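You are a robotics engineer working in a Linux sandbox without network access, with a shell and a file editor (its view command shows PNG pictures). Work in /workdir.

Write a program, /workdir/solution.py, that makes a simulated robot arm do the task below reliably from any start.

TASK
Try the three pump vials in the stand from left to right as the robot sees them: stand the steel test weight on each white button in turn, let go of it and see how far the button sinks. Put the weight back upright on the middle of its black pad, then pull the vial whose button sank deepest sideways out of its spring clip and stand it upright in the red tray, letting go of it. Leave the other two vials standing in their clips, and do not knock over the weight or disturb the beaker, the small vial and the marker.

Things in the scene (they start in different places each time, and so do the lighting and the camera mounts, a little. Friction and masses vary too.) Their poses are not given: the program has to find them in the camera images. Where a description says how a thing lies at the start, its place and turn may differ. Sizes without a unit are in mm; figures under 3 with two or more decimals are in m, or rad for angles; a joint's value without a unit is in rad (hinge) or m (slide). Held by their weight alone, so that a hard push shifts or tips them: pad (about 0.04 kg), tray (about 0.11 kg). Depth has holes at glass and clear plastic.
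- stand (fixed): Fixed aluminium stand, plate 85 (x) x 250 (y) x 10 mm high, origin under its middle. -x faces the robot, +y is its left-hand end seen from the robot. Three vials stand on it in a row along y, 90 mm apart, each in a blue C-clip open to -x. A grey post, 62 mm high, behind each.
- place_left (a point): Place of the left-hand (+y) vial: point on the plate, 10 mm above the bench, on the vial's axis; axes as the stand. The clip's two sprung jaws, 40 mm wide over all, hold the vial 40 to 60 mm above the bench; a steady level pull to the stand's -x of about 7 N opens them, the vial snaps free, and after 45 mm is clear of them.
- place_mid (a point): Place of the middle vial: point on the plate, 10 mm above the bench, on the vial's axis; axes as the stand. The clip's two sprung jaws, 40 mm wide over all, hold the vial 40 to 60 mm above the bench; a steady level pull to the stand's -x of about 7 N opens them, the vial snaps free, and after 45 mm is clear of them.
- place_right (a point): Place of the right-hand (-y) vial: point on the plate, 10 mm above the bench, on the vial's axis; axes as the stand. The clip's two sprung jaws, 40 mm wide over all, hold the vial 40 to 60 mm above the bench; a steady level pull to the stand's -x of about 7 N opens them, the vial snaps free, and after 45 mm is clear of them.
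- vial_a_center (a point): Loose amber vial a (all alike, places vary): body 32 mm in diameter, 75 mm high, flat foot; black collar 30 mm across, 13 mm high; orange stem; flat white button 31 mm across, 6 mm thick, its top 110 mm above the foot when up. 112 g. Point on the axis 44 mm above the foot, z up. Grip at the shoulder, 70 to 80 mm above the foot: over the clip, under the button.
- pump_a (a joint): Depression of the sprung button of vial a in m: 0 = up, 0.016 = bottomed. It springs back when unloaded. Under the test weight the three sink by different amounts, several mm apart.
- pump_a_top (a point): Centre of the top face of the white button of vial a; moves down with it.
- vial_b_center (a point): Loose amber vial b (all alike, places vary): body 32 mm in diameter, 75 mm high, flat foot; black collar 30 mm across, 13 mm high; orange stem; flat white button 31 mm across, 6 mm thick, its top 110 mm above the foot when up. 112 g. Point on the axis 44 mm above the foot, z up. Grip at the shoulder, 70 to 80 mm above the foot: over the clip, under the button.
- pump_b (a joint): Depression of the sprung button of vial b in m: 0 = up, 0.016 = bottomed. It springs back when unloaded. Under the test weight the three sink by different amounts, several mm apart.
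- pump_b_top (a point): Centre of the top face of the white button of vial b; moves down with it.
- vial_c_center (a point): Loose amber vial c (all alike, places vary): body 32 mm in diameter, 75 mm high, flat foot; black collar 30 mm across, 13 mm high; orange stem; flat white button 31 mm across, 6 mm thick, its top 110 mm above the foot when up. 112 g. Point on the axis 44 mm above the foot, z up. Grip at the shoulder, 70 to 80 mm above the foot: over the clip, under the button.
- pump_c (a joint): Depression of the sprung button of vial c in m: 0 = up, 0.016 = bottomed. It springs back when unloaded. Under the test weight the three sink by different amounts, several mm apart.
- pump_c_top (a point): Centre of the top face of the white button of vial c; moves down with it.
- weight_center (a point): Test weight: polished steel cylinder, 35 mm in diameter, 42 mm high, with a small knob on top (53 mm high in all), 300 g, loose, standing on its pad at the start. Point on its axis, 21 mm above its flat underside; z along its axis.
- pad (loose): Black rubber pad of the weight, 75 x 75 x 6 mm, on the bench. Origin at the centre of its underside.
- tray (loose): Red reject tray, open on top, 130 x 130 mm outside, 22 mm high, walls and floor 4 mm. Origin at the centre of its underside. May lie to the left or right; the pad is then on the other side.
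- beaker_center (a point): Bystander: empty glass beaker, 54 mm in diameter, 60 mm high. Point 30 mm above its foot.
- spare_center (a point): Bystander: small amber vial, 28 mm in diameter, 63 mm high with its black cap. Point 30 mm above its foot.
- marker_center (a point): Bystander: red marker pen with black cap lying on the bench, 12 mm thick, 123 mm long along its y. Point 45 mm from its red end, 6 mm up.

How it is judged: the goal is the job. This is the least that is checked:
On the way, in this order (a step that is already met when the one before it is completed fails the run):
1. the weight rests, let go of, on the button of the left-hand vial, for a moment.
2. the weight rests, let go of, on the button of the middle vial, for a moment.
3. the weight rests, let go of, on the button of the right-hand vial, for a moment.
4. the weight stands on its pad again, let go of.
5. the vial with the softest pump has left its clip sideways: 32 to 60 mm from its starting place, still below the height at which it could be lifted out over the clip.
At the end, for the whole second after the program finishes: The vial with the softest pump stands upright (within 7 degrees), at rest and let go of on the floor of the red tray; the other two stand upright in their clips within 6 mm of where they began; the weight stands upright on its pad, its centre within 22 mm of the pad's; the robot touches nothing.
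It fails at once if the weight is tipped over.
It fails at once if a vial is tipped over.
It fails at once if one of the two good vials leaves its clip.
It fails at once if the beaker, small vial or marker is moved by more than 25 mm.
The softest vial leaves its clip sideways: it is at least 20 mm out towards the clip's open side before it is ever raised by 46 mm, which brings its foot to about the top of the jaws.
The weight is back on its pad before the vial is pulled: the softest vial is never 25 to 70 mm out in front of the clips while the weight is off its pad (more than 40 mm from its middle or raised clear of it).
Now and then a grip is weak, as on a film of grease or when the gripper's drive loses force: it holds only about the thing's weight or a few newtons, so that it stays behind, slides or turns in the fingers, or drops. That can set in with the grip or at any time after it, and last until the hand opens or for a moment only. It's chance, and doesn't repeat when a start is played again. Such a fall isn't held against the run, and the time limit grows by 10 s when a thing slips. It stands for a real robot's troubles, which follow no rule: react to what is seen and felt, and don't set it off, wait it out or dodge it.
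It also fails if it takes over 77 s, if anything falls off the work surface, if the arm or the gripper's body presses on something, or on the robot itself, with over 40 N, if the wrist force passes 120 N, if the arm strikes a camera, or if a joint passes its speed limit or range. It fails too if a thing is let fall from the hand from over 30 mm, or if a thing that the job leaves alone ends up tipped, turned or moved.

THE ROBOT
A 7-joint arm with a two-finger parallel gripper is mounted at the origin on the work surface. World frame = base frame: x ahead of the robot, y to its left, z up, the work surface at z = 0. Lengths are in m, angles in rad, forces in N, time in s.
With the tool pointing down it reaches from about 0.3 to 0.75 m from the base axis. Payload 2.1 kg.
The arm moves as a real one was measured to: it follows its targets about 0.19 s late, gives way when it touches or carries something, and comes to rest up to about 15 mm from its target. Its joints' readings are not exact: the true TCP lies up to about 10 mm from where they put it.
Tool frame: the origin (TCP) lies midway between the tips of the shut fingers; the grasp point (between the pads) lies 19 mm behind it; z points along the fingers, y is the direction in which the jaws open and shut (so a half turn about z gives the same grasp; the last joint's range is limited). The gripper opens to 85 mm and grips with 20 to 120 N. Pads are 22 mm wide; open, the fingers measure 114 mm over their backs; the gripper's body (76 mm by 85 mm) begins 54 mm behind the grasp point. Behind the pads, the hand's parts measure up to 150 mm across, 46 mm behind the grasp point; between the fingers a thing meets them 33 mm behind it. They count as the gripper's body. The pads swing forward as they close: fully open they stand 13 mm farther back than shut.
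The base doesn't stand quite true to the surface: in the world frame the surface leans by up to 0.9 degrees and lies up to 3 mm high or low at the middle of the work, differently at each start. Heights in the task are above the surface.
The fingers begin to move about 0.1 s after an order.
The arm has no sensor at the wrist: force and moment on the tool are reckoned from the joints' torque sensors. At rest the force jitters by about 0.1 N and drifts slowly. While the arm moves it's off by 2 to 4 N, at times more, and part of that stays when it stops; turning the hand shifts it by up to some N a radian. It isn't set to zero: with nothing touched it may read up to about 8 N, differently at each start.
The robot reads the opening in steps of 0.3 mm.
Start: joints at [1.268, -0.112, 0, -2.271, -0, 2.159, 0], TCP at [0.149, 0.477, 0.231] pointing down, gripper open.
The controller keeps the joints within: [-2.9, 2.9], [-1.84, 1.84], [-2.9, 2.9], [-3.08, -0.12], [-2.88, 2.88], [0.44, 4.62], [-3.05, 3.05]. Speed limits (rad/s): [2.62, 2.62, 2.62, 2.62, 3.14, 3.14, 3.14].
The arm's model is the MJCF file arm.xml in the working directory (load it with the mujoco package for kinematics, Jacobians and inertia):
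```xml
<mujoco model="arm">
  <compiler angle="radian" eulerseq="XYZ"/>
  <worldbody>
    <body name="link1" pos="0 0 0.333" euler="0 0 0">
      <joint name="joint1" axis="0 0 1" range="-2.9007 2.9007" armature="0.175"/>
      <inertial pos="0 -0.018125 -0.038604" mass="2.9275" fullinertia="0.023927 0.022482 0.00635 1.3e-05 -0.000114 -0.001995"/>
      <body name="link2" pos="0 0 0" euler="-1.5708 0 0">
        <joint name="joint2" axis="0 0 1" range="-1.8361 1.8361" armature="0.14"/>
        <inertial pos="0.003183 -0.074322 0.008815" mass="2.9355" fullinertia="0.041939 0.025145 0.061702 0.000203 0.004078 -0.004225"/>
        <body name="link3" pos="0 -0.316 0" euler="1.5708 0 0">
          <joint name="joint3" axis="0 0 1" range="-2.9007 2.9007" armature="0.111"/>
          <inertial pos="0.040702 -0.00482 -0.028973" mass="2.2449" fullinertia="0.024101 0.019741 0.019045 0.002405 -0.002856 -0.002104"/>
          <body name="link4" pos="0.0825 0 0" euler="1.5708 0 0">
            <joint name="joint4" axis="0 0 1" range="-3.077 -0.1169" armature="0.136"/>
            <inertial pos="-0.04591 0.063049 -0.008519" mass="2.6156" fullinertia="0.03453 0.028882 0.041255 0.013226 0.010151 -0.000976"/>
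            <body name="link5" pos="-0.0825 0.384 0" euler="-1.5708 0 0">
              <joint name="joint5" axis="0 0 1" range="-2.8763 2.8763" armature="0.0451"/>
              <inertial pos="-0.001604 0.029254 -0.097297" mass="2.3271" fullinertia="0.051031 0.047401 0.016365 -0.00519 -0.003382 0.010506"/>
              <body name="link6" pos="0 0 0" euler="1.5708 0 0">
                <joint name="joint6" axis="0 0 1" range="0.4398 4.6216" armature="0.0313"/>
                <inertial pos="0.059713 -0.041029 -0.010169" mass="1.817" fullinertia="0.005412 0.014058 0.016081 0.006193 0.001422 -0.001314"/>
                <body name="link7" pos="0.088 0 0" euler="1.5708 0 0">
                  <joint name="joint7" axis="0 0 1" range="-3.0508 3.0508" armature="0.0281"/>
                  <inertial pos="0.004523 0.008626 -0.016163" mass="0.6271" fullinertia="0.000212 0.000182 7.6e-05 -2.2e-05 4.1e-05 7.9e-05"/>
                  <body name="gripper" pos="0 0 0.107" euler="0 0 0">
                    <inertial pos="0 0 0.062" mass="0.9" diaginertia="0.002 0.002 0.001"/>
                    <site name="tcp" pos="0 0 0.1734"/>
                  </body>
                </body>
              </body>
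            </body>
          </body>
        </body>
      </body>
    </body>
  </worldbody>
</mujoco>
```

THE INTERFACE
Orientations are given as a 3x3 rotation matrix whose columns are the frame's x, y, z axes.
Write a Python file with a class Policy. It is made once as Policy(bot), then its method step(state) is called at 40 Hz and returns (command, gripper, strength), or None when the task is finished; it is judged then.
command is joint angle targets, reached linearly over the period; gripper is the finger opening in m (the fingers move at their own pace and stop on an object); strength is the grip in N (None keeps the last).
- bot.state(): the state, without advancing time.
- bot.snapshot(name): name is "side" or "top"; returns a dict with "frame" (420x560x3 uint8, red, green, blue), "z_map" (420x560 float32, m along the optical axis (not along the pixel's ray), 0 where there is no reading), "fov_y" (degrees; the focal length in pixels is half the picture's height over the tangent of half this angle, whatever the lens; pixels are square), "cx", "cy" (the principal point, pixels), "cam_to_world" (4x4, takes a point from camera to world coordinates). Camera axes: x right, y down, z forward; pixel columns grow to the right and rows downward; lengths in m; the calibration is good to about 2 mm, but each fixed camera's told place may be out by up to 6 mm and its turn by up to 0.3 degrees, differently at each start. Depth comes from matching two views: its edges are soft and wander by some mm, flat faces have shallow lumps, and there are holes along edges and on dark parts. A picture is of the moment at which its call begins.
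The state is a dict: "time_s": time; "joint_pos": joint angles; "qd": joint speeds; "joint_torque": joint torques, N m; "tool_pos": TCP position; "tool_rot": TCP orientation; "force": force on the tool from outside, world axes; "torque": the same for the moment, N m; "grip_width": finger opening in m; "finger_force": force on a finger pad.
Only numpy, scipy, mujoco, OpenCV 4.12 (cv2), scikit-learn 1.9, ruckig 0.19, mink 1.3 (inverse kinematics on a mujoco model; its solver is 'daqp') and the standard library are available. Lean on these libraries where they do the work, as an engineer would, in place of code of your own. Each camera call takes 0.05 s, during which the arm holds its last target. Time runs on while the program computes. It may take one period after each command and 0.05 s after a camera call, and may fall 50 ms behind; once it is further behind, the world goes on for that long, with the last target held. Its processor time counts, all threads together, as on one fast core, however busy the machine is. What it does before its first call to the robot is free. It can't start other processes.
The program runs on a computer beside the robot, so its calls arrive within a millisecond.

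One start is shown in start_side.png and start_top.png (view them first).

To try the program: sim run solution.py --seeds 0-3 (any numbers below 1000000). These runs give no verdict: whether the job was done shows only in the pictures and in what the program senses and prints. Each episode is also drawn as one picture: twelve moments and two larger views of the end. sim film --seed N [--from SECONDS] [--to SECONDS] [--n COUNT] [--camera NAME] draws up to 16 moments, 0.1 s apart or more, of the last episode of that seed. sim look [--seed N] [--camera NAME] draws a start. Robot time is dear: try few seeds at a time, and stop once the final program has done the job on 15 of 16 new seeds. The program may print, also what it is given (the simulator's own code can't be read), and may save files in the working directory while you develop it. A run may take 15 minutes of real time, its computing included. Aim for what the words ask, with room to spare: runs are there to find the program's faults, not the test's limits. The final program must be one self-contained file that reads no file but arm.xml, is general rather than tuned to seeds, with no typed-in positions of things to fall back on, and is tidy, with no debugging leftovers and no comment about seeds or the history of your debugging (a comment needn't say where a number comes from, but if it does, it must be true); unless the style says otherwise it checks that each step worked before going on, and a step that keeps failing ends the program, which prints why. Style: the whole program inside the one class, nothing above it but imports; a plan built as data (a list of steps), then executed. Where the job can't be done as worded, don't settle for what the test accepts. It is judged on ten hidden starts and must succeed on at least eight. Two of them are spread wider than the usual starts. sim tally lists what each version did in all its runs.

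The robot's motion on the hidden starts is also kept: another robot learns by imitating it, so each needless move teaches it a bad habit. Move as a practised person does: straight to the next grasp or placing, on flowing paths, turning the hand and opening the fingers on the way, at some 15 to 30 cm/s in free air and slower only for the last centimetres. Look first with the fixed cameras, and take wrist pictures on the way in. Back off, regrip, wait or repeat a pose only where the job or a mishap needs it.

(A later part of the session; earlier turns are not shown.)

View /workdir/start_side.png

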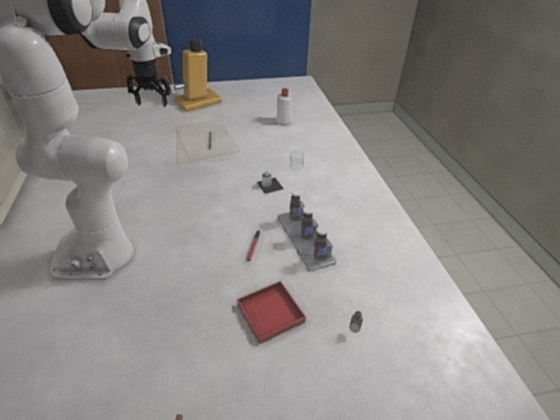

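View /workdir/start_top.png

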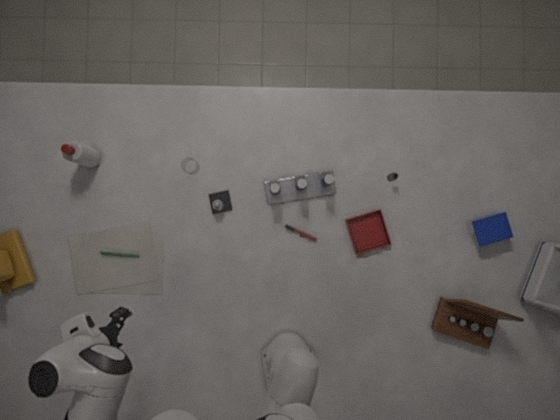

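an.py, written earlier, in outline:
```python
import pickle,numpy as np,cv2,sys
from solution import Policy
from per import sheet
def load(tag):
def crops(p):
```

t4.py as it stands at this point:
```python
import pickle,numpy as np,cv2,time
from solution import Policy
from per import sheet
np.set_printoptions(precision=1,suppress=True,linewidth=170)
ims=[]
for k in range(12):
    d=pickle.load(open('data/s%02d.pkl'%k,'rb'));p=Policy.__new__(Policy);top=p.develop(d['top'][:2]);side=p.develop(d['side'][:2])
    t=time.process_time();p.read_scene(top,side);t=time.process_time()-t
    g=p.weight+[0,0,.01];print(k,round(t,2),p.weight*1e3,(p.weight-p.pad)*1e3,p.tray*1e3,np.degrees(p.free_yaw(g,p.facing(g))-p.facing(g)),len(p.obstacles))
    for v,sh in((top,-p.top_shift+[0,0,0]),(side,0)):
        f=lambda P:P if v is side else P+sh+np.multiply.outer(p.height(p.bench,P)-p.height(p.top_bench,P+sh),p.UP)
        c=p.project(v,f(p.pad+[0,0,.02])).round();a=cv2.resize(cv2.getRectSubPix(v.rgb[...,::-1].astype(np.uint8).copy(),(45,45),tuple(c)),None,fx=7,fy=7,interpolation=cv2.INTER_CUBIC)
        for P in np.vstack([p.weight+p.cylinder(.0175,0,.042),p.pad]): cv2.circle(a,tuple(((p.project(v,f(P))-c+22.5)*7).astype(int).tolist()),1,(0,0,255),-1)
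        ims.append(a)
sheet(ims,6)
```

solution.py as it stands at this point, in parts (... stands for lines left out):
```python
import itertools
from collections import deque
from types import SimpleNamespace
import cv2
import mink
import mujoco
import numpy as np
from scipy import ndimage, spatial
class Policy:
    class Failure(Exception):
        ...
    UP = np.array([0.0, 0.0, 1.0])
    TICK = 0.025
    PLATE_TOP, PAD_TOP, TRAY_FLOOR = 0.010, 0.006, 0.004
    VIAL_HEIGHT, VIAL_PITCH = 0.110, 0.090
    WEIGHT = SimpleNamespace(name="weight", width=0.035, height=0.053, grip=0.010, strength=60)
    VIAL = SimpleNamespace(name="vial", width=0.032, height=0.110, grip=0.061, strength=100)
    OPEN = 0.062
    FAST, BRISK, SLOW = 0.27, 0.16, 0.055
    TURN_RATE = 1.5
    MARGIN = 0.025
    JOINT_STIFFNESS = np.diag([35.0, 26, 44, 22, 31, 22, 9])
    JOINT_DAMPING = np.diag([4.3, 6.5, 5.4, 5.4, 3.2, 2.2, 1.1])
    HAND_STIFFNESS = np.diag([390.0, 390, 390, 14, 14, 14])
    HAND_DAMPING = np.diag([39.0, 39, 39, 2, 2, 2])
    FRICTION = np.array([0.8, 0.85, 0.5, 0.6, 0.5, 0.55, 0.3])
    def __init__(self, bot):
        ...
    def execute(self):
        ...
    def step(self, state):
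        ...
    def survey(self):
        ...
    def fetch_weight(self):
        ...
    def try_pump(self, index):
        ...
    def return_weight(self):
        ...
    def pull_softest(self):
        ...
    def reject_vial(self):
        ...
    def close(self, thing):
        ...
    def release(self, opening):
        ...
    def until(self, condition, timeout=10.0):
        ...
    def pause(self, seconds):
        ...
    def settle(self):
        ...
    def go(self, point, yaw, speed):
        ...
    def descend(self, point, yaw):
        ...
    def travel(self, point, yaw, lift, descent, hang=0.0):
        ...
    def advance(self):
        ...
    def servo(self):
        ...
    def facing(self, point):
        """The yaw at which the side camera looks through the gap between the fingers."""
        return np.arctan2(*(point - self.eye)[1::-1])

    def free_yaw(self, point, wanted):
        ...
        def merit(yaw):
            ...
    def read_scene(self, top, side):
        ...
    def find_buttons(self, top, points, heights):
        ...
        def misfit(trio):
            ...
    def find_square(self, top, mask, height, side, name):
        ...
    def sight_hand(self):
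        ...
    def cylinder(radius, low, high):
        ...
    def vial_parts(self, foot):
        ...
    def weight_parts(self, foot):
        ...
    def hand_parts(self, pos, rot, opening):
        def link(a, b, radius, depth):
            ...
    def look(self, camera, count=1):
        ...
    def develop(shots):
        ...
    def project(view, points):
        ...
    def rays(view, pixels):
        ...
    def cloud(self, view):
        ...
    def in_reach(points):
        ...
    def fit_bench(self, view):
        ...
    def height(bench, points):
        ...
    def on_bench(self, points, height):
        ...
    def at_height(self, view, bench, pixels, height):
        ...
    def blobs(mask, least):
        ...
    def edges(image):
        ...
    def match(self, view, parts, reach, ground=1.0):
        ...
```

```bash
cd /workdir; cat > solution.py <<'E'
import itertools
from collections import deque
from types import SimpleNamespace

import cv2
import mink
import mujoco
import numpy as np
from scipy import ndimage, spatial


class Policy:
    """Tries three pump vials with a test weight and moves the softest to the reject tray.

    Things are found with the top camera and then placed in the side camera's picture of the world.
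    The hand is sighted with the side camera too, so the errors of camera and arm drop out: `offset`
    is where that camera sees the TCP less where the joints put it. A thing's place is that of the
    middle of its underside, its foot. Steps are generators that yield once a control period.
    """

    class Failure(Exception):
        """The job cannot go on."""

    class Mishap(Exception):
        """A step went wrong and may be tried again."""

    UP = np.array([0.0, 0.0, 1.0])
    TICK = 0.025
    TRIES = 4

    PLATE_TOP, PAD_TOP, TRAY_FLOOR = 0.010, 0.006, 0.004
    VIAL_HEIGHT, VIAL_PITCH = 0.110, 0.090
    BUTTON_TOP = PLATE_TOP + VIAL_HEIGHT
    PRESS = 0.003          # how far the weight is lowered into a button's travel before it is let go
    PULL = 0.052           # level pull that clears the clip
    SLID = 0.007           # a slide in the fingers that counts as a slip

    OPEN = 0.060
    FAST, BRISK, LIFTING, SLOW = 0.27, 0.16, 0.08, 0.05
    TURN_RATE = 1.5

    # The arm's servo, fitted to recorded moves.
    JOINT_STIFFNESS = np.diag([47.0, 35, 59, 29, 41, 29, 12])
    JOINT_DAMPING = np.diag([5.5, 8.3, 6.9, 6.9, 4.2, 2.8, 1.4])
    HAND_STIFFNESS = np.diag([420.0, 420, 420, 12, 12, 12])
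    HAND_DAMPING = np.diag([40.0, 40, 40, 1.6, 1.6, 1.6])
    FRICTION = np.array([0.9, 1.0, 0.4, 0.7, 0.5, 0.75, 0.35])

    def __init__(self, bot):
        cv2.setNumThreads(1)
        self.bot = bot
        self.model = mujoco.MjModel.from_xml_path("arm.xml")
        self.arm = mink.Configuration(self.model)
        self.tool_task = mink.FrameTask("tcp", "site", 1.0, 1.0)
        self.elbow_task = mink.PostureTask(self.model, [0, 0, 0.02, 0, 0, 0, 0])
        self.elbow_task.set_target(np.zeros(7))

        # `grip` is the TCP's height above the foot when the thing is held, `load` its weight in N.
        self.weight = SimpleNamespace(name="weight", width=0.035, height=0.053, grip=0.010, strength=60,
                                      load=2.9, margin=0.025, foot=None, rebound=0.0)
        self.vial = SimpleNamespace(name="vial", width=0.032, height=self.VIAL_HEIGHT, grip=0.061, strength=100,
                                    load=1.1, margin=0.035, foot=None)
        self.sinks, self.vial_offsets = {}, {}
        self.held = None
        self.ahead = self.hang = 0.0    # the held thing's foot: along the tool's x, and below the TCP
        self.offset = np.zeros(3)

        self.state = bot.state()
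        self.clock = self.state["time_s"]
        self.opening, self.strength = self.state["grip_width"], self.weight.strength
        self.arm.update(self.state["joint_pos"])
        self.lead = np.append(self.state["tool_pos"], np.arctan2(*self.state["tool_rot"][1::-1, 0]))
        self.route = deque()
        self.window = np.hanning(22)[1:-1] / np.hanning(22).sum()
        self.trail = deque([self.lead] * len(self.window), len(self.window))
        self.joints = deque([self.arm.q] * 6, 6)
        self.recent = deque([self.state] * 20, 20)
        self.trim, self.slide_sense, self.load = np.zeros(7), np.zeros(7), 0.0
        self.trimming = True

        self.plan = [
            ("look over the bench", self.survey, ()),
            ("try the left pump", self.try_pump, (0,)),
            ("try the middle pump", self.try_pump, (1,)),
            ("try the right pump", self.try_pump, (2,)),
            ("put the weight back", self.return_weight, ()),
            ("move the softest vial to the tray", self.reject_vial, ()),
            ("check the result", self.inspect, ()),
        ]
        self.script = self.execute()

    def step(self, state):
        self.state = state
        self.recent.append(state)
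        try:
            next(self.script)
        except StopIteration:
            return None
        self.state = self.bot.state()
        ticks = round((self.state["time_s"] - self.clock) / self.TICK)
        self.clock = self.state["time_s"]
        for _ in range(ticks if 1 <= ticks <= 4 else 1):
            self.advance()
        return self.servo(), self.opening, self.strength

    def execute(self):
        for name, action, args in self.plan:
            try:
                for _ in range(self.TRIES):
                    try:
                        yield from action(*args)
                        break
                    except self.Mishap as mishap:
                        print(f"{self.clock:.1f} s, {name}: {mishap}")
                else:
                    raise self.Failure(f"it went wrong {self.TRIES} times")
            except self.Failure as why:
                print(f"Stopped, could not {name}: {why}")
                return
        print("Done.")

    # ------------------------------------------------------------------ steps of the plan

    def survey(self):
        yield
        self.read_scene(self.look("top", 2), self.look("side", 2))

    def try_pump(self, index):
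        button = self.vials[index] + self.VIAL_HEIGHT * self.UP
        yield from self.take_weight()
        yield from self.carry_weight(button, self.facing(button))
        yield from self.lower(button - self.PRESS * self.UP, firm=False)
        self.vial_offsets[index] = self.offset
        yield from self.release(0.056)
        readings = []
        while len(readings) < 2 or abs(readings[-1] - readings[-2]) > 0.001:
            if len(readings) == 6:
                raise self.Mishap("the button does not come to rest")
            yield from self.pause(0.2)
            view = self.look("side", 2)
            readings.append(self.read_sink(view, self.vials[index]))
        sink = np.mean(readings[-2:])
        self.weight.foot, self.weight.rebound = button - sink * self.UP, sink
        self.confirm_weight(view, "button")
        self.sinks[index] = sink
        print(f"Button {index + 1} sank {1000 * sink:.1f} mm.")

    def return_weight(self):
        yield from self.take_weight()
        yield from self.carry_weight(self.pad, self.free_yaw(self.pad, self.weight, self.facing(self.pad)))
        yield from self.lower(self.pad, firm=True)
        yield from self.release(self.OPEN)
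        self.weight.foot, self.weight.rebound = self.pad, 0.0
        if self.gap_in_view(self.pad):
            self.confirm_weight(self.look("side"), "pad")
        self.obstacles = np.vstack([self.obstacles, self.pad + self.cylinder(0.0175, 0.042, 0.053)])
        self.softest = max(self.sinks, key=self.sinks.get)
        self.vial.foot = self.vials[self.softest]
        self.obstacles = self.obstacles[self.apart(self.obstacles, self.vial.foot) > 0.024]

    def reject_vial(self):
        vial, place = self.vial, self.vials[self.softest]
        if vial.foot is None:
            yield from self.search(vial)
        clipped = self.apart(vial.foot, place) < 0.015
        yaw = np.arctan2(*-self.out[1::-1])
        yield from self.reach(vial, yaw if clipped else self.free_yaw(vial.foot, vial, yaw),
                              self.vial_offsets[self.softest] if clipped else None)
        yield from self.close(vial)
        if clipped:
            self.go(place + (vial.grip + 0.003) * self.UP + self.PULL * self.out, yaw, 0.07)
        yaw = self.free_yaw(self.tray, vial, self.lead[3])
        self.travel(self.tray + vial.grip * self.UP, yaw, lift=0.02, descent=0.045)
        yield from self.until(lambda: not self.route)
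        yield from self.lower(self.tray, firm=True)
        yield from self.release(self.OPEN)
        self.go(self.here() + 0.075 * self.UP, yaw, self.BRISK)
        yield from self.settle()

    def inspect(self):
        yield
        view = self.look("side", 2)
        hand = [(part, None) for part, _ in self.hand_parts(self.state["tool_pos"] + self.offset)]
        if self.match(view, self.vial_parts(self.tray) + hand, 6)[1] < 0.45:
            raise self.Failure("no vial is seen standing in the tray")

    # ------------------------------------------------------------------ picking and placing

    def take_weight(self):
        weight = self.weight
        if weight.foot is None:
            yield from self.search(weight)
        yaw = self.lead[3] if self.beside(weight) else self.free_yaw(weight.foot, weight, self.facing(weight.foot))
        yield from self.reach(weight, yaw)
        yield from self.close(weight)

    def carry_weight(self, foot, yaw):
        """Lifts the weight, sees that it comes along, and brings it above a place."""
        weight, start = self.weight, self.here()
        self.travel(foot + weight.grip * self.UP, yaw, lift=weight.rebound + 0.03, descent=0.028)
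        yield from self.until(lambda: self.here()[2] > start[2] + weight.rebound + 0.012)
        if self.sight_load() > self.SLID:
            self.halt()
            yield from self.lower(weight.foot, firm=not weight.rebound)
            yield from self.release(self.OPEN)
            raise self.Mishap("the weight stayed behind in the fingers")
        yield from self.until(lambda: not self.route)
        slide = self.sight_load()
        if slide > self.SLID:
            print(f"The weight has slid {1000 * slide:.0f} mm in the fingers.")
            self.go(foot + (self.hang + 0.025) * self.UP, yaw, self.BRISK)

    def beside(self, thing):
        """Whether the hand is already down at a thing or straight above it."""
        return self.apart(self.here(), thing.foot) < 0.045 and self.here()[2] < thing.foot[2] + thing.height + 0.03

    def reach(self, thing, yaw, known_offset=None):
        grip = thing.foot + thing.grip * self.UP
        self.opening = max(self.opening, 0.056) if self.beside(thing) else self.OPEN
        if not self.beside(thing):
            leaving = self.here()[2] < self.weight.height + 0.02
            self.travel(grip, yaw, lift=0.06 * leaving, descent=thing.height - thing.grip + 0.025)
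            if known_offset is None:
                yield from self.until(lambda: not self.route)
                self.sight_hand()
            else:
                yield from self.until(lambda: len(self.route) < 2)
                self.offset = known_offset
        elif np.linalg.norm(self.here() - grip) < 0.003:
            return
        self.descend(grip, yaw)
        yield from self.settle()

    def close(self, thing):
        self.trimming = False
        self.opening, self.strength = 0.0, thing.strength
        yield from self.until(lambda: self.state["finger_force"] > 0.6 * thing.strength, 0.8)
        yield from self.pause(0.075)
        width = self.state["grip_width"]
        if not -0.007 < width - thing.width < 0.003:
            yield from self.release(self.OPEN)
            thing.foot = None
            raise self.Mishap(f"the fingers did not close on the {thing.name}")
        if self.state["finger_force"] < 0.5 * thing.strength:
            yield from self.release(0.056)
            raise self.Mishap(f"the grip on the {thing.name} is weak")
        self.held, self.held_width, self.ahead, self.hang = thing, width, 0.0, thing.grip

    def lower(self, foot, firm):
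        """Lowers the held thing to a place; onto a firm one, until it is felt to stand."""
        yaw = self.route[-1][0][3] if self.route else self.lead[3]
        spot = foot + self.hang * self.UP - self.ahead * np.array([np.cos(yaw), np.sin(yaw), 0])
        self.descend(spot, yaw)
        if firm:
            self.go(spot - 0.02 * self.UP, yaw, 0.03)
        yield from self.until(lambda: self.touching() or self.arrived())
        if self.touching():
            self.halt()
            self.trimming = False
        elif firm:
            raise self.Failure(f"nothing is felt under the {self.held.name}")
        else:
            yield from self.settle()

    def touching(self):
        """Whether the hand has stopped short on its way down and is being pushed up."""
        push = [state["force"][2] for state in self.recent]
        sunk = self.recent[-3]["tool_pos"][2] - self.recent[-1]["tool_pos"][2]
        falling = self.trail[8][2] - self.trail[4][2] < -0.001
        return falling and sunk < 0.0005 and min(push[-2:]) - np.median(push[:-4]) > 2.5

    def release(self, opening):
        self.held, self.opening, self.trimming = None, opening, False
        yield from self.until(lambda: self.state["grip_width"] > opening - 0.006, 1.0)

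    def let_slip(self):
        """The thing has left the fingers: it stands where it stood, or has to be searched for."""
        thing = self.held
        if self.apart(self.here(), thing.foot) < (0.035 if thing is self.vial else 0.008):
            self.halt()
        else:
            self.route.clear()
            thing.foot = None
        yield from self.release(self.OPEN)
        raise self.Mishap(f"the {thing.name} slipped out of the fingers")

    def search(self, thing):
        """Swings the arm out of the top camera's way and looks for a thing that was lost."""
        yield from self.settle()
        lost_at = self.here()
        bearing = np.arctan2(lost_at[1], lost_at[0]) + 0.8
        aside = np.array([0.38 * np.cos(bearing), 0.38 * np.sin(bearing), 0.24])
        self.travel(aside, self.lead[3], lift=0.06, descent=0.0)
        yield from self.settle()
        top = self.look("top", 2)
        points, heights = self.relief(top)
        if thing is self.weight:
            known = spatial.cKDTree(self.obstacles[self.obstacles[:, 2] > 0.035, :2] - self.top_shift[:2])
            tops = [spot for spot in self.weight_tops(top, points, heights) if known.query(spot[:2])[0] > 0.015]
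        else:
            others = [foot for index, foot in enumerate(self.vials) if index != self.softest]
            tops = [spot for spot in self.button_tops(top, points, heights)
                    if self.apart(np.array(others), spot + self.top_shift).min() > 0.03]
        tops = [spot for spot in tops if self.apart(spot, lost_at) < 0.3]
        if not tops:
            raise self.Failure(f"the {thing.name} is nowhere seen standing upright")
        spot = min(tops, key=lambda spot: self.apart(spot, lost_at))
        support = self.support_under(spot + self.top_shift)
        if thing is self.weight:
            thing.foot, thing.rebound = self.place_weight(top, self.look("side", 2), spot, support), 0.0
        else:
            button = self.place_button(top, spot, support + thing.height)
            thing.foot = self.on_bench(button + self.top_shift, support)

    def support_under(self, point):
        """The height above the bench of what a thing at a point stands on."""
        way = point - self.vials[1]
        if abs(way @ self.out) < 0.043 and abs(way @ np.cross(self.out, self.UP)) < 0.125:
            return self.PLATE_TOP
        if self.apart(point, self.pad) < 0.042:
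            return self.PAD_TOP
        return self.TRAY_FLOOR if self.apart(point, self.tray) < 0.07 else 0.0

    # ------------------------------------------------------------------ motion

    def until(self, condition, timeout=12.0):
        """Waits for a condition, and watches meanwhile that what is held stays between the fingers."""
        end = self.state["time_s"] + timeout
        while not condition() and self.state["time_s"] < end:
            yield
            if self.held and self.state["grip_width"] < self.held_width - 0.005:
                yield from self.let_slip()

    def pause(self, seconds):
        yield from self.until(lambda: False, seconds)

    def arrived(self):
        return not self.route and np.linalg.norm(self.trail[3] - self.lead) < 1e-6

    def settle(self):
        yield from self.until(self.arrived)
        yield from self.pause(0.075)
        yield from self.until(lambda: np.linalg.norm(self.state["tool_pos"] - self.lead[:3]) < 0.0017, 0.4)

    def here(self):
        return self.state["tool_pos"] + self.offset

    def route_end(self):
        return self.route[-1][0] if self.route else self.lead + np.append(self.offset, 0)

    @staticmethod
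    def apart(a, b):
        return np.linalg.norm((a - b)[..., :2], axis=-1)

    def go(self, point, yaw, speed):
        self.trimming = True
        self.route.append((np.append(point, yaw), speed))

    def halt(self):
        self.route.clear()
        self.lead = self.window @ np.array(self.trail)
        self.trail.extend([self.lead] * len(self.trail))

    def descend(self, point, yaw):
        if self.route_end()[2] - point[2] > 0.035:
            self.go(point + 0.022 * self.UP, yaw, self.BRISK)
        self.go(point, yaw, self.SLOW)

    def travel(self, point, yaw, lift, descent):
        """Rises by `lift` and takes the lowest arch over the obstacles to `descent` above a point."""
        start, start_yaw = self.route_end()[:3], self.route_end()[3]
        hang, margin = (self.hang, self.held.margin) if self.held else (0.0, 0.025)
        share = np.linspace(0, 1, 40)
        line = start + share[:, None] * (point - start)
        apart = spatial.distance.cdist(line[:, :2], self.obstacles[:, :2])
        lowest = np.select([apart < 0.055, apart < 0.095], [hang, -0.035], -1.0)
        line[:, 2] = (self.obstacles[:, 2] + lowest).max(1) + margin
        line[0, 2] = max(line[0, 2], start[2] + lift)
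        line[-1, 2] = max(line[-1, 2], point[2] + descent)
        outline = np.vstack([np.c_[share, line[:, 2]], [(0, -10), (1, -10)]])
        if self.held:
            self.go(start + lift * self.UP, start_yaw, self.LIFTING)
        for i in np.sort(spatial.ConvexHull(outline).vertices)[:-2]:
            self.go(line[i], start_yaw + share[i] * (yaw - start_yaw), self.FAST if i else self.BRISK)

    def facing(self, point):
        """The yaw at which the side camera looks through the gap between the fingers."""
        return np.arctan2(*(point - self.eye)[1::-1])

    def gap_in_view(self, point):
        return abs(np.arctan2(*self.state["tool_rot"][1::-1, 0]) - self.facing(point)) < 0.6

    def free_yaw(self, foot, thing, wanted):
        """The yaw nearest to the wanted one at which the open hand has room around a thing."""
        near = self.obstacles - foot - thing.grip * self.UP
        near = near[near[:, 2] > -0.005]
        half_span = np.interp(near[:, 2], [0.03, 0.04, 0.06], [0.046, 0.063, 0.072])
        half_depth = np.interp(near[:, 2], [0.03, 0.07, 0.1], [0.014, 0.022, 0.044])

        def merit(yaw):
            depth = abs(near[:, :2] @ (np.cos(yaw), np.sin(yaw))) - half_depth
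            span = abs(near[:, :2] @ (-np.sin(yaw), np.cos(yaw))) - half_span
            return np.maximum(depth, span).min(initial=0.015) - 0.004 * abs(yaw - wanted)

        return max(wanted + np.radians(np.arange(-100, 61, 10)), key=merit)

    def advance(self):
        """Runs a lead point along the route for a period; the hand follows its smoothed trail."""
        left = self.TICK
        while self.route and left > 0:
            goal, speed = self.route[0]
            way = goal - np.append(self.offset, 0) - self.lead
            needed = max(np.linalg.norm(way[:3]) / speed, abs(way[3]) / self.TURN_RATE)
            if needed <= left:
                self.route.popleft()
            self.lead = self.lead + way * (left / max(needed, left))
            left -= needed
        self.trail.append(self.lead)
        pose = self.window @ np.array(self.trail)
        turn = mink.SO3.from_z_radians(pose[3]) @ mink.SO3.from_x_radians(np.pi)
        self.tool_task.set_target(mink.SE3.from_rotation_and_translation(turn, pose[:3]))
        for _ in range(2):
            move = mink.solve_ik(self.arm, [self.tool_task, self.elbow_task], 1.0, "daqp", 1e-8)
            self.arm.integrate_inplace(move, 1.0)
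        self.joints.append(self.arm.q)

    def servo(self):
        """Joint targets that make up for the arm's inertia, damping, friction, load and standing error."""
        overdue, due, _, before, now, after = self.joints
        speed = (after - before) / (2 * self.TICK)
        accel = np.clip((after - 2 * now + before) / self.TICK ** 2, -4, 4)
        if self.trimming:
            gain = np.interp(np.linalg.norm(speed[:6]), [0.2, 0.6], [3.5, 1.0])
            error = (overdue + due) / 2 - self.state["joint_pos"]
            self.trim = np.clip(self.trim + gain * self.TICK * error, -0.04, 0.04)
        self.slide_sense = np.clip(self.slide_sense + speed * self.TICK / 0.001, -1, 1)
        self.load += 0.2 * ((self.held.load if self.held else 0.0) - self.load)
        jac, torque = np.zeros((6, 7)), np.zeros(7)
        mujoco.mj_forward(self.model, self.arm.data)
        mujoco.mj_jacBody(self.model, self.arm.data, jac[:3], jac[3:], self.model.body("gripper").id)
        mujoco.mj_mulM(self.model, self.arm.data, torque, accel)
        torque += (self.JOINT_DAMPING + jac.T @ self.HAND_DAMPING @ jac) @ speed
        torque += self.FRICTION * self.slide_sense + self.load * jac[2]
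        command = now + self.trim + np.linalg.solve(self.JOINT_STIFFNESS + jac.T @ self.HAND_STIFFNESS @ jac, torque)
        return np.clip(command, *(self.model.jnt_range + (0.03, -0.03)).T)

    # ------------------------------------------------------------------ finding the things

    def read_scene(self, top, side):
        self.eye = side.eye
        self.top_bench, self.bench = self.fit_bench(top), self.fit_bench(side)
        points, heights = self.relief(top)
        self.find_vials(top, side, self.button_tops(top, points, heights))
        self.tray = self.on_bench(self.find_tray(top) + self.top_shift, self.TRAY_FLOOR)
        pad, spot = self.find_pad(top, self.weight_tops(top, points, heights))
        self.pad = self.on_bench(pad + self.top_shift, self.PAD_TOP)
        self.weight.foot = self.place_weight(top, side, spot, self.PAD_TOP)

        glass = ndimage.binary_opening(top.depth == 0, np.ones((3, 3)))
        points[glass] = self.at_height(top, self.top_bench, np.argwhere(glass)[:, ::-1], 0.03)
        heights[glass] = 0.065
        solid = (heights > 0.015) & (heights < 0.17) & self.in_reach(points)
        solid &= (self.apart(points, pad) > 0.056) | (~glass & (self.apart(points, spot) > 0.032))
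        self.obstacles = self.on_bench(points[solid] + self.top_shift, heights[solid])

    def relief(self, top):
        points = self.cloud(top)
        return points, np.where(top.depth > 0, self.height(self.top_bench, points), np.nan)

    def button_tops(self, top, points, heights):
        blobs = self.blobs((heights > 0.095) & (heights < 0.14) & self.in_reach(points))
        return [self.at_height(top, self.top_bench, pixels.mean(0), self.BUTTON_TOP)
                for pixels in blobs if 20 < len(pixels) < 180]

    def weight_tops(self, top, points, heights):
        spots = []
        for pixels in self.blobs((heights > 0.03) & self.in_reach(points)):
            level = np.percentile(heights[pixels[:, 1], pixels[:, 0]], 75)
            if 45 < len(pixels) < 220 and 0.039 < level < 0.066:
                spots.append(self.at_height(top, self.top_bench, pixels.mean(0), level - 0.003))
        return spots

    def find_vials(self, top, side, spots):
        """Finds the row, left to right, and from it the shift between the two cameras' worlds."""
        def misfit(trio):
            left, middle, right = trio
            return abs(self.apart(left, right) - 2 * self.VIAL_PITCH) + self.apart(left + right, 2 * middle)

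        trios = [t for t in itertools.permutations(spots, 3) if np.cross(t[2], t[0])[2] > 0 and misfit(t) < 0.04]
        if not trios:
            raise self.Mishap("no row of three vials is seen")
        left, middle, right = (self.place_button(top, spot, self.BUTTON_TOP) for spot in min(trios, key=misfit))
        row = (left - right) / np.linalg.norm(left - right)
        feet = [self.on_bench((left + middle + right) / 3 + k * self.VIAL_PITCH * row, self.PLATE_TOP)
                for k in (1, 0, -1)]
        far_to_near = sorted(feet, key=lambda foot: -self.apart(foot, side.eye))
        shift, quality = self.match(side, [part for foot in far_to_near for part in self.vial_parts(foot)], 8)
        if quality < 0.4:
            raise self.Mishap("the two cameras disagree about the vials")
        pixel = self.project(side, feet[1] + self.VIAL_HEIGHT * self.UP) + shift
        self.top_shift = (self.at_height(side, self.bench, pixel, self.BUTTON_TOP) - feet[1]) * (1, 1, 0)
        self.vials = [self.on_bench(foot + self.top_shift, self.PLATE_TOP) for foot in feet]
        self.out = np.cross(self.UP, row)

    def place_button(self, top, spot, height):
        shift, _ = self.match(top, self.vial_parts(spot - self.VIAL_HEIGHT * self.UP), 3, ground=0.8)
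        return self.at_height(top, self.top_bench, self.project(top, spot) + shift, height)

    def find_tray(self, top):
        red, green, blue = np.moveaxis(cv2.blur(top.rgb, (3, 3)), 2, 0)
        mask = (red > 1.35 * green + 3) & (red - green > 2.5 * abs(green - blue))
        boxes = []
        for pixels in self.blobs(ndimage.binary_opening(mask, np.ones((7, 7)))):
            points = self.at_height(top, self.top_bench, pixels, 0.012)
            middle, sides, _ = cv2.minAreaRect(points[:, :2].astype(np.float32))
            boxes.append((abs(np.array(sides) - 0.13).max(), *middle, 0.0))
        if not boxes or min(boxes)[0] > 0.04:
            raise self.Mishap("the red tray is not seen")
        return np.array(min(boxes)[1:])

    def find_pad(self, top, spots):
        """Finds the black square under one of the things as tall as the weight; returns it and that thing."""
        found = []
        for spot, turn in itertools.product(spots, np.radians(np.arange(0, 90, 5))):
            foot = self.at_height(top, self.top_bench, self.project(top, spot), 0.048) - 0.042 * self.UP
            angles = turn + np.pi / 2 * np.arange(4)
            square = foot + 0.053 * np.c_[np.cos(angles), np.sin(angles), np.zeros(4)]
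            shift, quality = self.match(top, [(square, 0.2)], 8)
            found.append((quality, self.at_height(top, self.top_bench, self.project(top, foot) + shift, self.PAD_TOP), spot))
        found = [entry for entry in found if entry[0] > 0.55 and self.apart(*entry[1:]) < 0.035]
        if not found:
            raise self.Mishap("the weight is not seen on its pad")
        return max(found, key=lambda entry: entry[0])[1:]

    def place_weight(self, top, side, spot, support):
        """The foot of a standing weight, from its top in the top view and its wall in the side view."""
        spot = self.at_height(top, self.top_bench, self.project(top, spot), support + 0.042)
        foot = self.on_bench(spot + self.top_shift, support)
        seen = self.weight_in_depth(side, foot)
        if seen is None:
            return foot
        trust = 1 / (1 + (0.4 * np.linalg.norm(foot - side.eye) ** 2) ** 2)
        return foot + trust * (seen - foot) * (1, 1, 0)

    # ------------------------------------------------------------------ watching the work

    def weight_in_depth(self, view, foot):
        """The weight's foot near an expected one, along the line of sight and in height; None if not seen."""
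        yaw = self.facing(foot)
        away = np.array([np.cos(yaw), np.sin(yaw), 0])
        pixels = np.round(self.project(view, foot + 0.02 * self.UP)).astype(int) + np.argwhere(np.ones((21, 51))) - (10, 25)
        pixels = np.clip(pixels, 0, np.array(view.depth.shape[::-1]) - 1)
        points = view.eye + self.rays(view, pixels) * view.depth[pixels[:, 1], pixels[:, 0], None] - foot
        across, along, up = (points @ np.c_[np.cross(away, self.UP), away, self.UP]).T
        keep = (abs(across) < 0.009) & (along > -0.036) & (along < 0.018) & (up > 0.004) & (up < 0.058)
        axis, up = along[keep] + np.sqrt(0.017 ** 2 - across[keep] ** 2), up[keep]
        if len(up) < 15:
            return None
        wall = np.percentile(axis, 25)
        rim = up[(axis > wall + 0.006) & (axis < wall + 0.016) & (up > np.percentile(up, 90) - 0.014)]
        rim = np.median(rim) if len(rim) > 2 else np.percentile(up, 90)
        side = axis[(up < rim - 0.006) & (up > rim - 0.034)]
        return foot + (np.median(side) if len(side) > 8 else wall) * away + (rim - 0.042) * self.UP

    def confirm_weight(self, view, where):
        seen = self.weight_in_depth(view, self.weight.foot)
        if seen is None or np.linalg.norm(seen - self.weight.foot) > 0.015:
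            self.weight.foot = None
            raise self.Mishap(f"the weight is not seen standing on the {where}")

    def sight_load(self):
        """Updates where the weight sits in the hand and returns how far it has slid down."""
        pos = self.state["tool_pos"]
        view = self.sight_hand()
        tcp, heading = pos + self.offset, self.state["tool_rot"][:, 0]
        foot = tcp + self.ahead * heading - self.weight.grip * self.UP
        seen = self.weight_in_depth(view, foot) if self.gap_in_view(tcp) else None
        if seen is None:
            return 0.0
        self.ahead += 0.55 * (seen - foot)[:2] @ heading[:2]
        slide = foot[2] - seen[2]
        if slide > self.SLID:
            self.hang = self.weight.grip + slide
        return slide

    def read_sink(self, view, foot):
        """How far a button is down, from its lower edge against the black collar."""
        step, span = 0.00025, 26
        levels = np.arange(0.078, 0.114, step)
        angles = self.facing(foot) + np.pi + np.linspace(-0.6, 0.6, 7)
        front = np.dstack(np.broadcast_arrays(0.0155 * np.cos(angles), 0.0155 * np.sin(angles), levels[:, None]))
        pixels = self.project(view, foot + front).astype(np.float32)
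        shade = cv2.remap(view.grey, pixels, None, cv2.INTER_LANCZOS4).mean(1)
        slope = ndimage.gaussian_filter1d(shade, 4, order=1)
        edge = span + np.argmax(slope[span:-span])
        rise = np.clip(slope[edge - span:edge + span] - 0.3 * slope[edge], 0, None)
        return 0.104 - np.average(levels[edge - span:edge + span], weights=rise + 1e-9)

    def sight_hand(self):
        """Updates `offset` from the hand's outline and from the depth of its round body and wrist."""
        pos, axis = self.state["tool_pos"], self.state["tool_rot"][:, 2]
        view = self.look("side")
        shift, quality = self.match(view, self.hand_parts(pos), 9)
        middle = pos - 0.09 * axis
        ray = self.rays(view, self.project(view, middle) + shift)
        offset = view.eye + ray * ((middle - view.eye) @ view.rot[:, 2]) - middle
        front = np.cross(axis, np.cross(view.eye - pos, axis))
        front /= np.linalg.norm(front)
        angles = np.linspace(-0.5, 0.5, 11)
        arc = np.outer(np.cos(angles), front) + np.outer(np.sin(angles), np.cross(front, axis))
        rings = [(0.037, back) for back in np.linspace(0.138, 0.168, 8)]
        rings += [(0.0443, back) for back in np.linspace(0.19, 0.22, 8)]
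        skin = np.vstack([pos + offset - back * axis + radius * arc for radius, back in rings])
        cols, rows = np.clip(np.round(self.project(view, skin)).astype(int), 0, np.array(view.depth.shape[::-1]) - 1).T
        gaps = view.depth[rows, cols] - (skin - view.eye) @ view.rot[:, 2]
        gaps = gaps[abs(gaps) < 0.03]
        if quality > 0.5 and len(gaps) > 40:
            self.offset = offset + ray * np.median(gaps)
        return view

    # ------------------------------------------------------------------ shapes, as (convex part, shade)

    @staticmethod
    def cylinder(radius, low, high):
        turn = np.linspace(0, 2 * np.pi, 24, endpoint=False)
        ring = radius * np.c_[np.cos(turn), np.sin(turn)]
        return np.c_[np.vstack([ring, ring]), np.repeat([low, high], 24)]

    def vial_parts(self, foot):
        return [(foot + self.cylinder(0.016, 0, 0.075), 0.3), (foot + self.cylinder(0.015, 0.075, 0.088), 0.2),
                (foot + self.cylinder(0.0155, 0.104, 0.110), 1.1)]

    def hand_parts(self, pos):
        """The gripper's linkage at its present opening and turn, with the TCP at `pos`."""
        def link(a, b, radius, depth):
            return np.array([(x, y + dy, z + dz) for x in (-depth, depth) for y, z in (a, b)
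                             for dy, dz in ((radius, 0), (-radius, 0), (0, radius), (0, -radius))])

        spread = self.state["grip_width"] / 2 - 0.005
        swing = np.array([spread, np.sqrt(0.05715 ** 2 - spread ** 2)])
        angle = 0.59 - np.arctan2(*swing)
        inner, outer = np.array([0.0132, 0.0717]), np.array([0.0306, 0.0657])
        elbow, knuckle = outer + 0.031 * np.array([np.cos(angle), np.sin(angle)]), inner + swing
        finger = [link(outer, elbow, 0.002, 0.011), link(elbow, outer + swing, 0.005, 0.011),
                  link(inner, knuckle, 0.004, 0.018), link(knuckle, outer + swing, 0.003, 0.010),
                  link(knuckle + (-0.004, 0.004), knuckle + (-0.004, 0.039), 0.005, 0.011)]
        black = finger + [part * (1, -1, 1) for part in finger]
        black += [self.cylinder(0.036, -0.01, 0.053), link((-0.024, 0.075), (0.024, 0.075), 0.011, 0.021)]
        parts = [(part, 0.2) for part in black]
        parts += [(self.cylinder(0.044, -0.02, -0.008), 0.8), (self.cylinder(0.06, -0.1, -0.03), None)]
        rot = self.state["tool_rot"]
        return [(pos + (part - (0, 0, 0.1734)) @ rot.T, shade) for part, shade in parts]

    # ------------------------------------------------------------------ cameras

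    def look(self, camera, count=1):
        return self.develop([self.bot.snapshot(camera) for _ in range(count)])

    @staticmethod
    def develop(shots):
        """Averages snapshots from one camera into a view."""
        shot = shots[0]
        depths = np.array([s["z_map"] for s in shots])
        rgb = np.mean([s["frame"] for s in shots], axis=0, dtype=np.float32)
        return SimpleNamespace(
            rgb=rgb, grey=cv2.cvtColor(rgb, cv2.COLOR_RGB2GRAY),
            depth=depths.sum(0) / np.maximum((depths > 0).sum(0), 1),
            focal=rgb.shape[0] / 2 / np.tan(np.radians(shot["fov_y"]) / 2),
            centre=np.array([shot["cx"], shot["cy"]]),
            rot=shot["cam_to_world"][:3, :3], eye=shot["cam_to_world"][:3, 3])

    @staticmethod
    def project(view, points):
        local = (points - view.eye) @ view.rot
        return local[..., :2] / local[..., 2:] * view.focal + view.centre

    @staticmethod
    def rays(view, pixels):
        return (pixels - view.centre) / view.focal @ view.rot[:, :2].T + view.rot[:, 2]

    def cloud(self, view):
        rows, cols = np.indices(view.depth.shape)
        return view.eye + self.rays(view, np.dstack([cols, rows])) * view.depth[..., None]

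    @staticmethod
    def in_reach(points):
        radius = np.hypot(points[..., 0], points[..., 1])
        return (points[..., 0] > 0.18) & (radius > 0.25) & (radius < 0.88) & (abs(points[..., 1]) < 0.55)

    def fit_bench(self, view):
        """The bench as a camera sees it: z = a x + b y + c."""
        points = self.cloud(view)[::2, ::2]
        points = points[self.in_reach(points) & (abs(points[..., 2]) < 0.03)]
        rows = np.c_[points[:, :2], np.ones(len(points))]
        keep = np.ones(len(points), bool)
        for limit in (0.01, 0.007, 0.005, 0.005):
            bench = np.linalg.lstsq(rows[keep], points[keep, 2], rcond=None)[0]
            keep = abs(rows @ bench - points[:, 2]) < limit
        return bench

    @staticmethod
    def height(bench, points):
        return points[..., 2] - points[..., :2] @ bench[:2] - bench[2]

    def on_bench(self, points, height):
        return points + np.multiply.outer(height - self.height(self.bench, points), self.UP)

    def at_height(self, view, bench, pixels, height):
        rays = self.rays(view, pixels)
        depth = (height - self.height(bench, view.eye)) / (rays[..., 2] - rays[..., :2] @ bench[:2])
        return view.eye + rays * depth[..., None]

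    @staticmethod
    def blobs(mask):
        found = ndimage.value_indices(ndimage.label(mask)[0], ignore_value=0).values()
        return [np.c_[cols, rows] for rows, cols in found]

    @staticmethod
    def edges(image):
        return np.dstack([cv2.Sobel(image, cv2.CV_32F, 1, 0), cv2.Sobel(image, cv2.CV_32F, 0, 1)])

    def match(self, view, parts, reach, ground=1.0):
        """Draws parts, back to front, and slides their edges over the picture by up to `reach` pixels.

        A part whose shade is None hides what is behind it. Returns the best shift and its correlation.
        """
        fine, zoom = 8, 15
        outlines = [(self.project(view, points), shade) for points, shade in parts]
        drawn = np.vstack([outline for outline, shade in outlines if shade is not None])
        low = np.floor(drawn.min(0)).astype(int) - 4
        size = np.ceil(drawn.max(0)).astype(int) + 5 - low
        shades = np.full(size[::-1] * fine, ground, np.float32)
        counted = np.ones_like(shades)
        for outline, shade in outlines:
            hull = cv2.convexHull(np.round((outline - low + 0.5) * fine - 0.5).astype(np.int32))
            cv2.fillConvexPoly(counted, hull, float(shade is not None))
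            if shade is not None:
                cv2.fillConvexPoly(shades, hull, shade)
        shades, counted = (cv2.resize(a, tuple(size), interpolation=cv2.INTER_AREA) for a in (shades, counted))
        model = self.edges(cv2.GaussianBlur(shades, (0, 0), 0.6)) * counted[..., None]
        middle = low + (size - 1) / 2
        patch = cv2.getRectSubPix(view.grey, tuple(size + 2 * reach), tuple(middle))
        score = cv2.matchTemplate(self.edges(patch), model, cv2.TM_CCORR)
        peak = cv2.minMaxLoc(cv2.resize(score, None, fx=zoom, fy=zoom, interpolation=cv2.INTER_LANCZOS4))[3]
        shift = (np.array(peak) + 0.5) / zoom - 0.5 - reach
        power = (model ** 2).sum(2)
        near = power > 0.02 * power.max()
        found = self.edges(cv2.getRectSubPix(view.grey, tuple(size), tuple(middle + shift)))[near]
        return shift, (found * model[near]).sum() / np.sqrt(power[near].sum() * (found ** 2).sum() + 1e-9)
E
sed -i 's/p=Policy.__new__(Policy);top=p.develop(d\[.top.\]\[:2\])/p=Policy.__new__(Policy);from types import SimpleNamespace as NS;p.weight=NS(grip=.01);top=p.develop(d["top"][:2])/; s/    g=p.weight+\[0,0,.01\];/    W=p.weight;p.weight=W.foot;g=p.weight;/; s/p.free_yaw(g,p.facing(g))/p.free_yaw(g,W,p.facing(g))/' t4.py; python t4.py
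cat > t8.py <<'E'
from an import *
for tag in sys.argv[1:]:
    p=load(tag);n=0
    for s in p.sn[6:]:
        v=p.develop([s['shot']]);st=s['st'];p.state=st;p.offset=s['offset'];p.look=lambda c:v
        if s['who'][0]=='try_pump':
            k=p.read_sink(v,p.vials[n//4]);f=p.vials[n//4]+[0,0,.11-k];print('   sink %.1f'%(k*1e3),(p.weight_in_depth(v,f)-f)*1e3);n+=1;continue
        if 'weight' in s['who'][1] or 'pump' in s['who'][1]:
            p.sight_hand();f=st['tool_pos']+p.offset-[0,0,.01];print('%.1f'%st['time_s'],(p.weight_in_depth(v,f)-f)*1e3)
    hand=[(a,None) for a,_ in p.hand_parts(st['tool_pos']+p.offset)];print(p.match(v,p.vial_parts(p.tray)+hand,6),p.match(p.develop([p.sn[2]['shot']]),p.vial_parts(p.tray)+hand,6))
E
python t8.py 8568 14217
```

View /workdir/o.png

```text
0 0.12 [ 561.9 -316.4    7. ] [14.2  4.8 -0. ] [390.9 279.3  12.2] 30.000000000000004 960
1 0.12 [ 512.6 -327.1    2. ] [ 0.2 -5.6 -0. ] [510.6 319.5  -1.3] 20.000000000000004 927
2 0.11 [ 470.2 -287.2   -5.7] [-2.3  4.5 -0. ] [421.6 305.8  -9. ] 0.0 818
3 0.11 [ 588.  -138.3    8.3] [-4.6 13.3  0.1] [453.2 194.6   7.9] 0.0 932
4 0.1 [544.9 153.4  13.7] [-4.   9.4  0.1] [ 379.7 -214.7    6.1] 0.0 858
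5 0.12 [499.3 198.6   9.7] [-3.4  0.   0. ] [ 445.5 -185.     2.8] 0.0 882
6 0.11 [ 484.2 -195.1    1.9] [ 2.7 -5.4  0. ] [437.  235.1   4.9] 29.999999999999993 859
7 0.11 [ 500.4 -285.4    2.3] [ 6.1 -4.2 -0.1] [541.7 298.2  -0.8] 0.0 919
8 0.1 [420.9 216.9   7. ] [-3.4 -2.9  0. ] [ 499.9 -224.3    6.2] 0.0 868
9 0.11 [375.8 288.3   9.6] [-12.9   6.4   0.1] [ 571.3 -283.7    4.9] 0.0 882
10 0.12 [339.6 336.9  14.1] [ 0.8 -2.4 -0. ] [ 528.2 -296.9    3.9] 0.0 866
11 0.1 [ 525.1 -320.8   10.3] [-2.3  7.7 -0. ] [353.6 304.3   5.1] 0.0 805
4.6 [-1.8 -5.2  1.6]
7.3 [-1.9 -7.1  2.2]
8.8 [-2.1 -7.9 -1.3]
   sink 8.9 [-2.1 -8.2  1.3]
   sink 8.8 [-1.8 -6.9  1.9]
   sink 9.1 [ -2.9 -10.9   1.3]
   sink 9.1 [-2.4 -9.1 -0. ]
11.0 [-2.2 -8.5 -3.8]
12.3 [-2.1 -7.3 -0.2]
   sink 13.1 [-2.1 -7.3  4.7]
   sink 13.3 [-2.  -6.7  5.6]
   sink 13.4 [-2.  -6.8  4.1]
   sink 13.2 [-1.7 -5.8  5.2]
14.5 [ -3.4 -11.5  -5. ]
16.0 [-2.4 -7.3 -5.5]
   sink 7.8 [-2.6 -7.9  8.7]
   sink 7.4 [-3.  -9.3  7.5]
   sink 7.3 [-2.8 -8.6  4.6]
   sink 7.3 [-2.4 -7.5  7.2]
19.0 [ -3.5 -10.4   4.9]
20.1 [ -4.3 -12.4   4.7]
(array([-0.5, -0.2]), np.float32(0.69371474)) (array([6.3, 6.3]), np.float32(0.38884944))
4.4 [0.6 1.8 6.9]
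6.7 [-0.1 -0.2 -0.2]
8.2 [ 0.4  1.2 -4.3]
   sink 4.2 [-0.2 -0.5  0.2]
   sink 4.6 [0.4 1.3 0.5]
   sink 4.6 [ 0.2  0.7 -0.2]
   sink 4.7 [0.1 0.2 1.2]
10.4 [1.4 4.5 1.9]
11.8 [1.2 3.9 3.8]
   sink 7.1 [1.4 4.4 3.4]
   sink 7.0 [1.5 4.5 3.5]
   sink 6.9 [1.9 5.8 2.3]
   sink 7.0 [2.3 7.1 4.1]
13.9 [ 0.5  1.5 -2.2]
15.4 [ 0.8  2.4 -4.5]
   sink 11.0 [ 1.1  3.3 -0.6]
   sink 11.2 [1.1 3.2 0.7]
   sink 11.0 [ 1.4  4.2 -0.4]
   sink 11.0 [ 1.2  3.6 -0.2]
18.0 [ 0.6  1.6 -4.8]
19.5 [ 0.3  0.8 -3.6]
(array([-0.1,  0.2]), np.float32(0.687834)) (array([6.3, 6.4]), np.float32(0.26445234))
```

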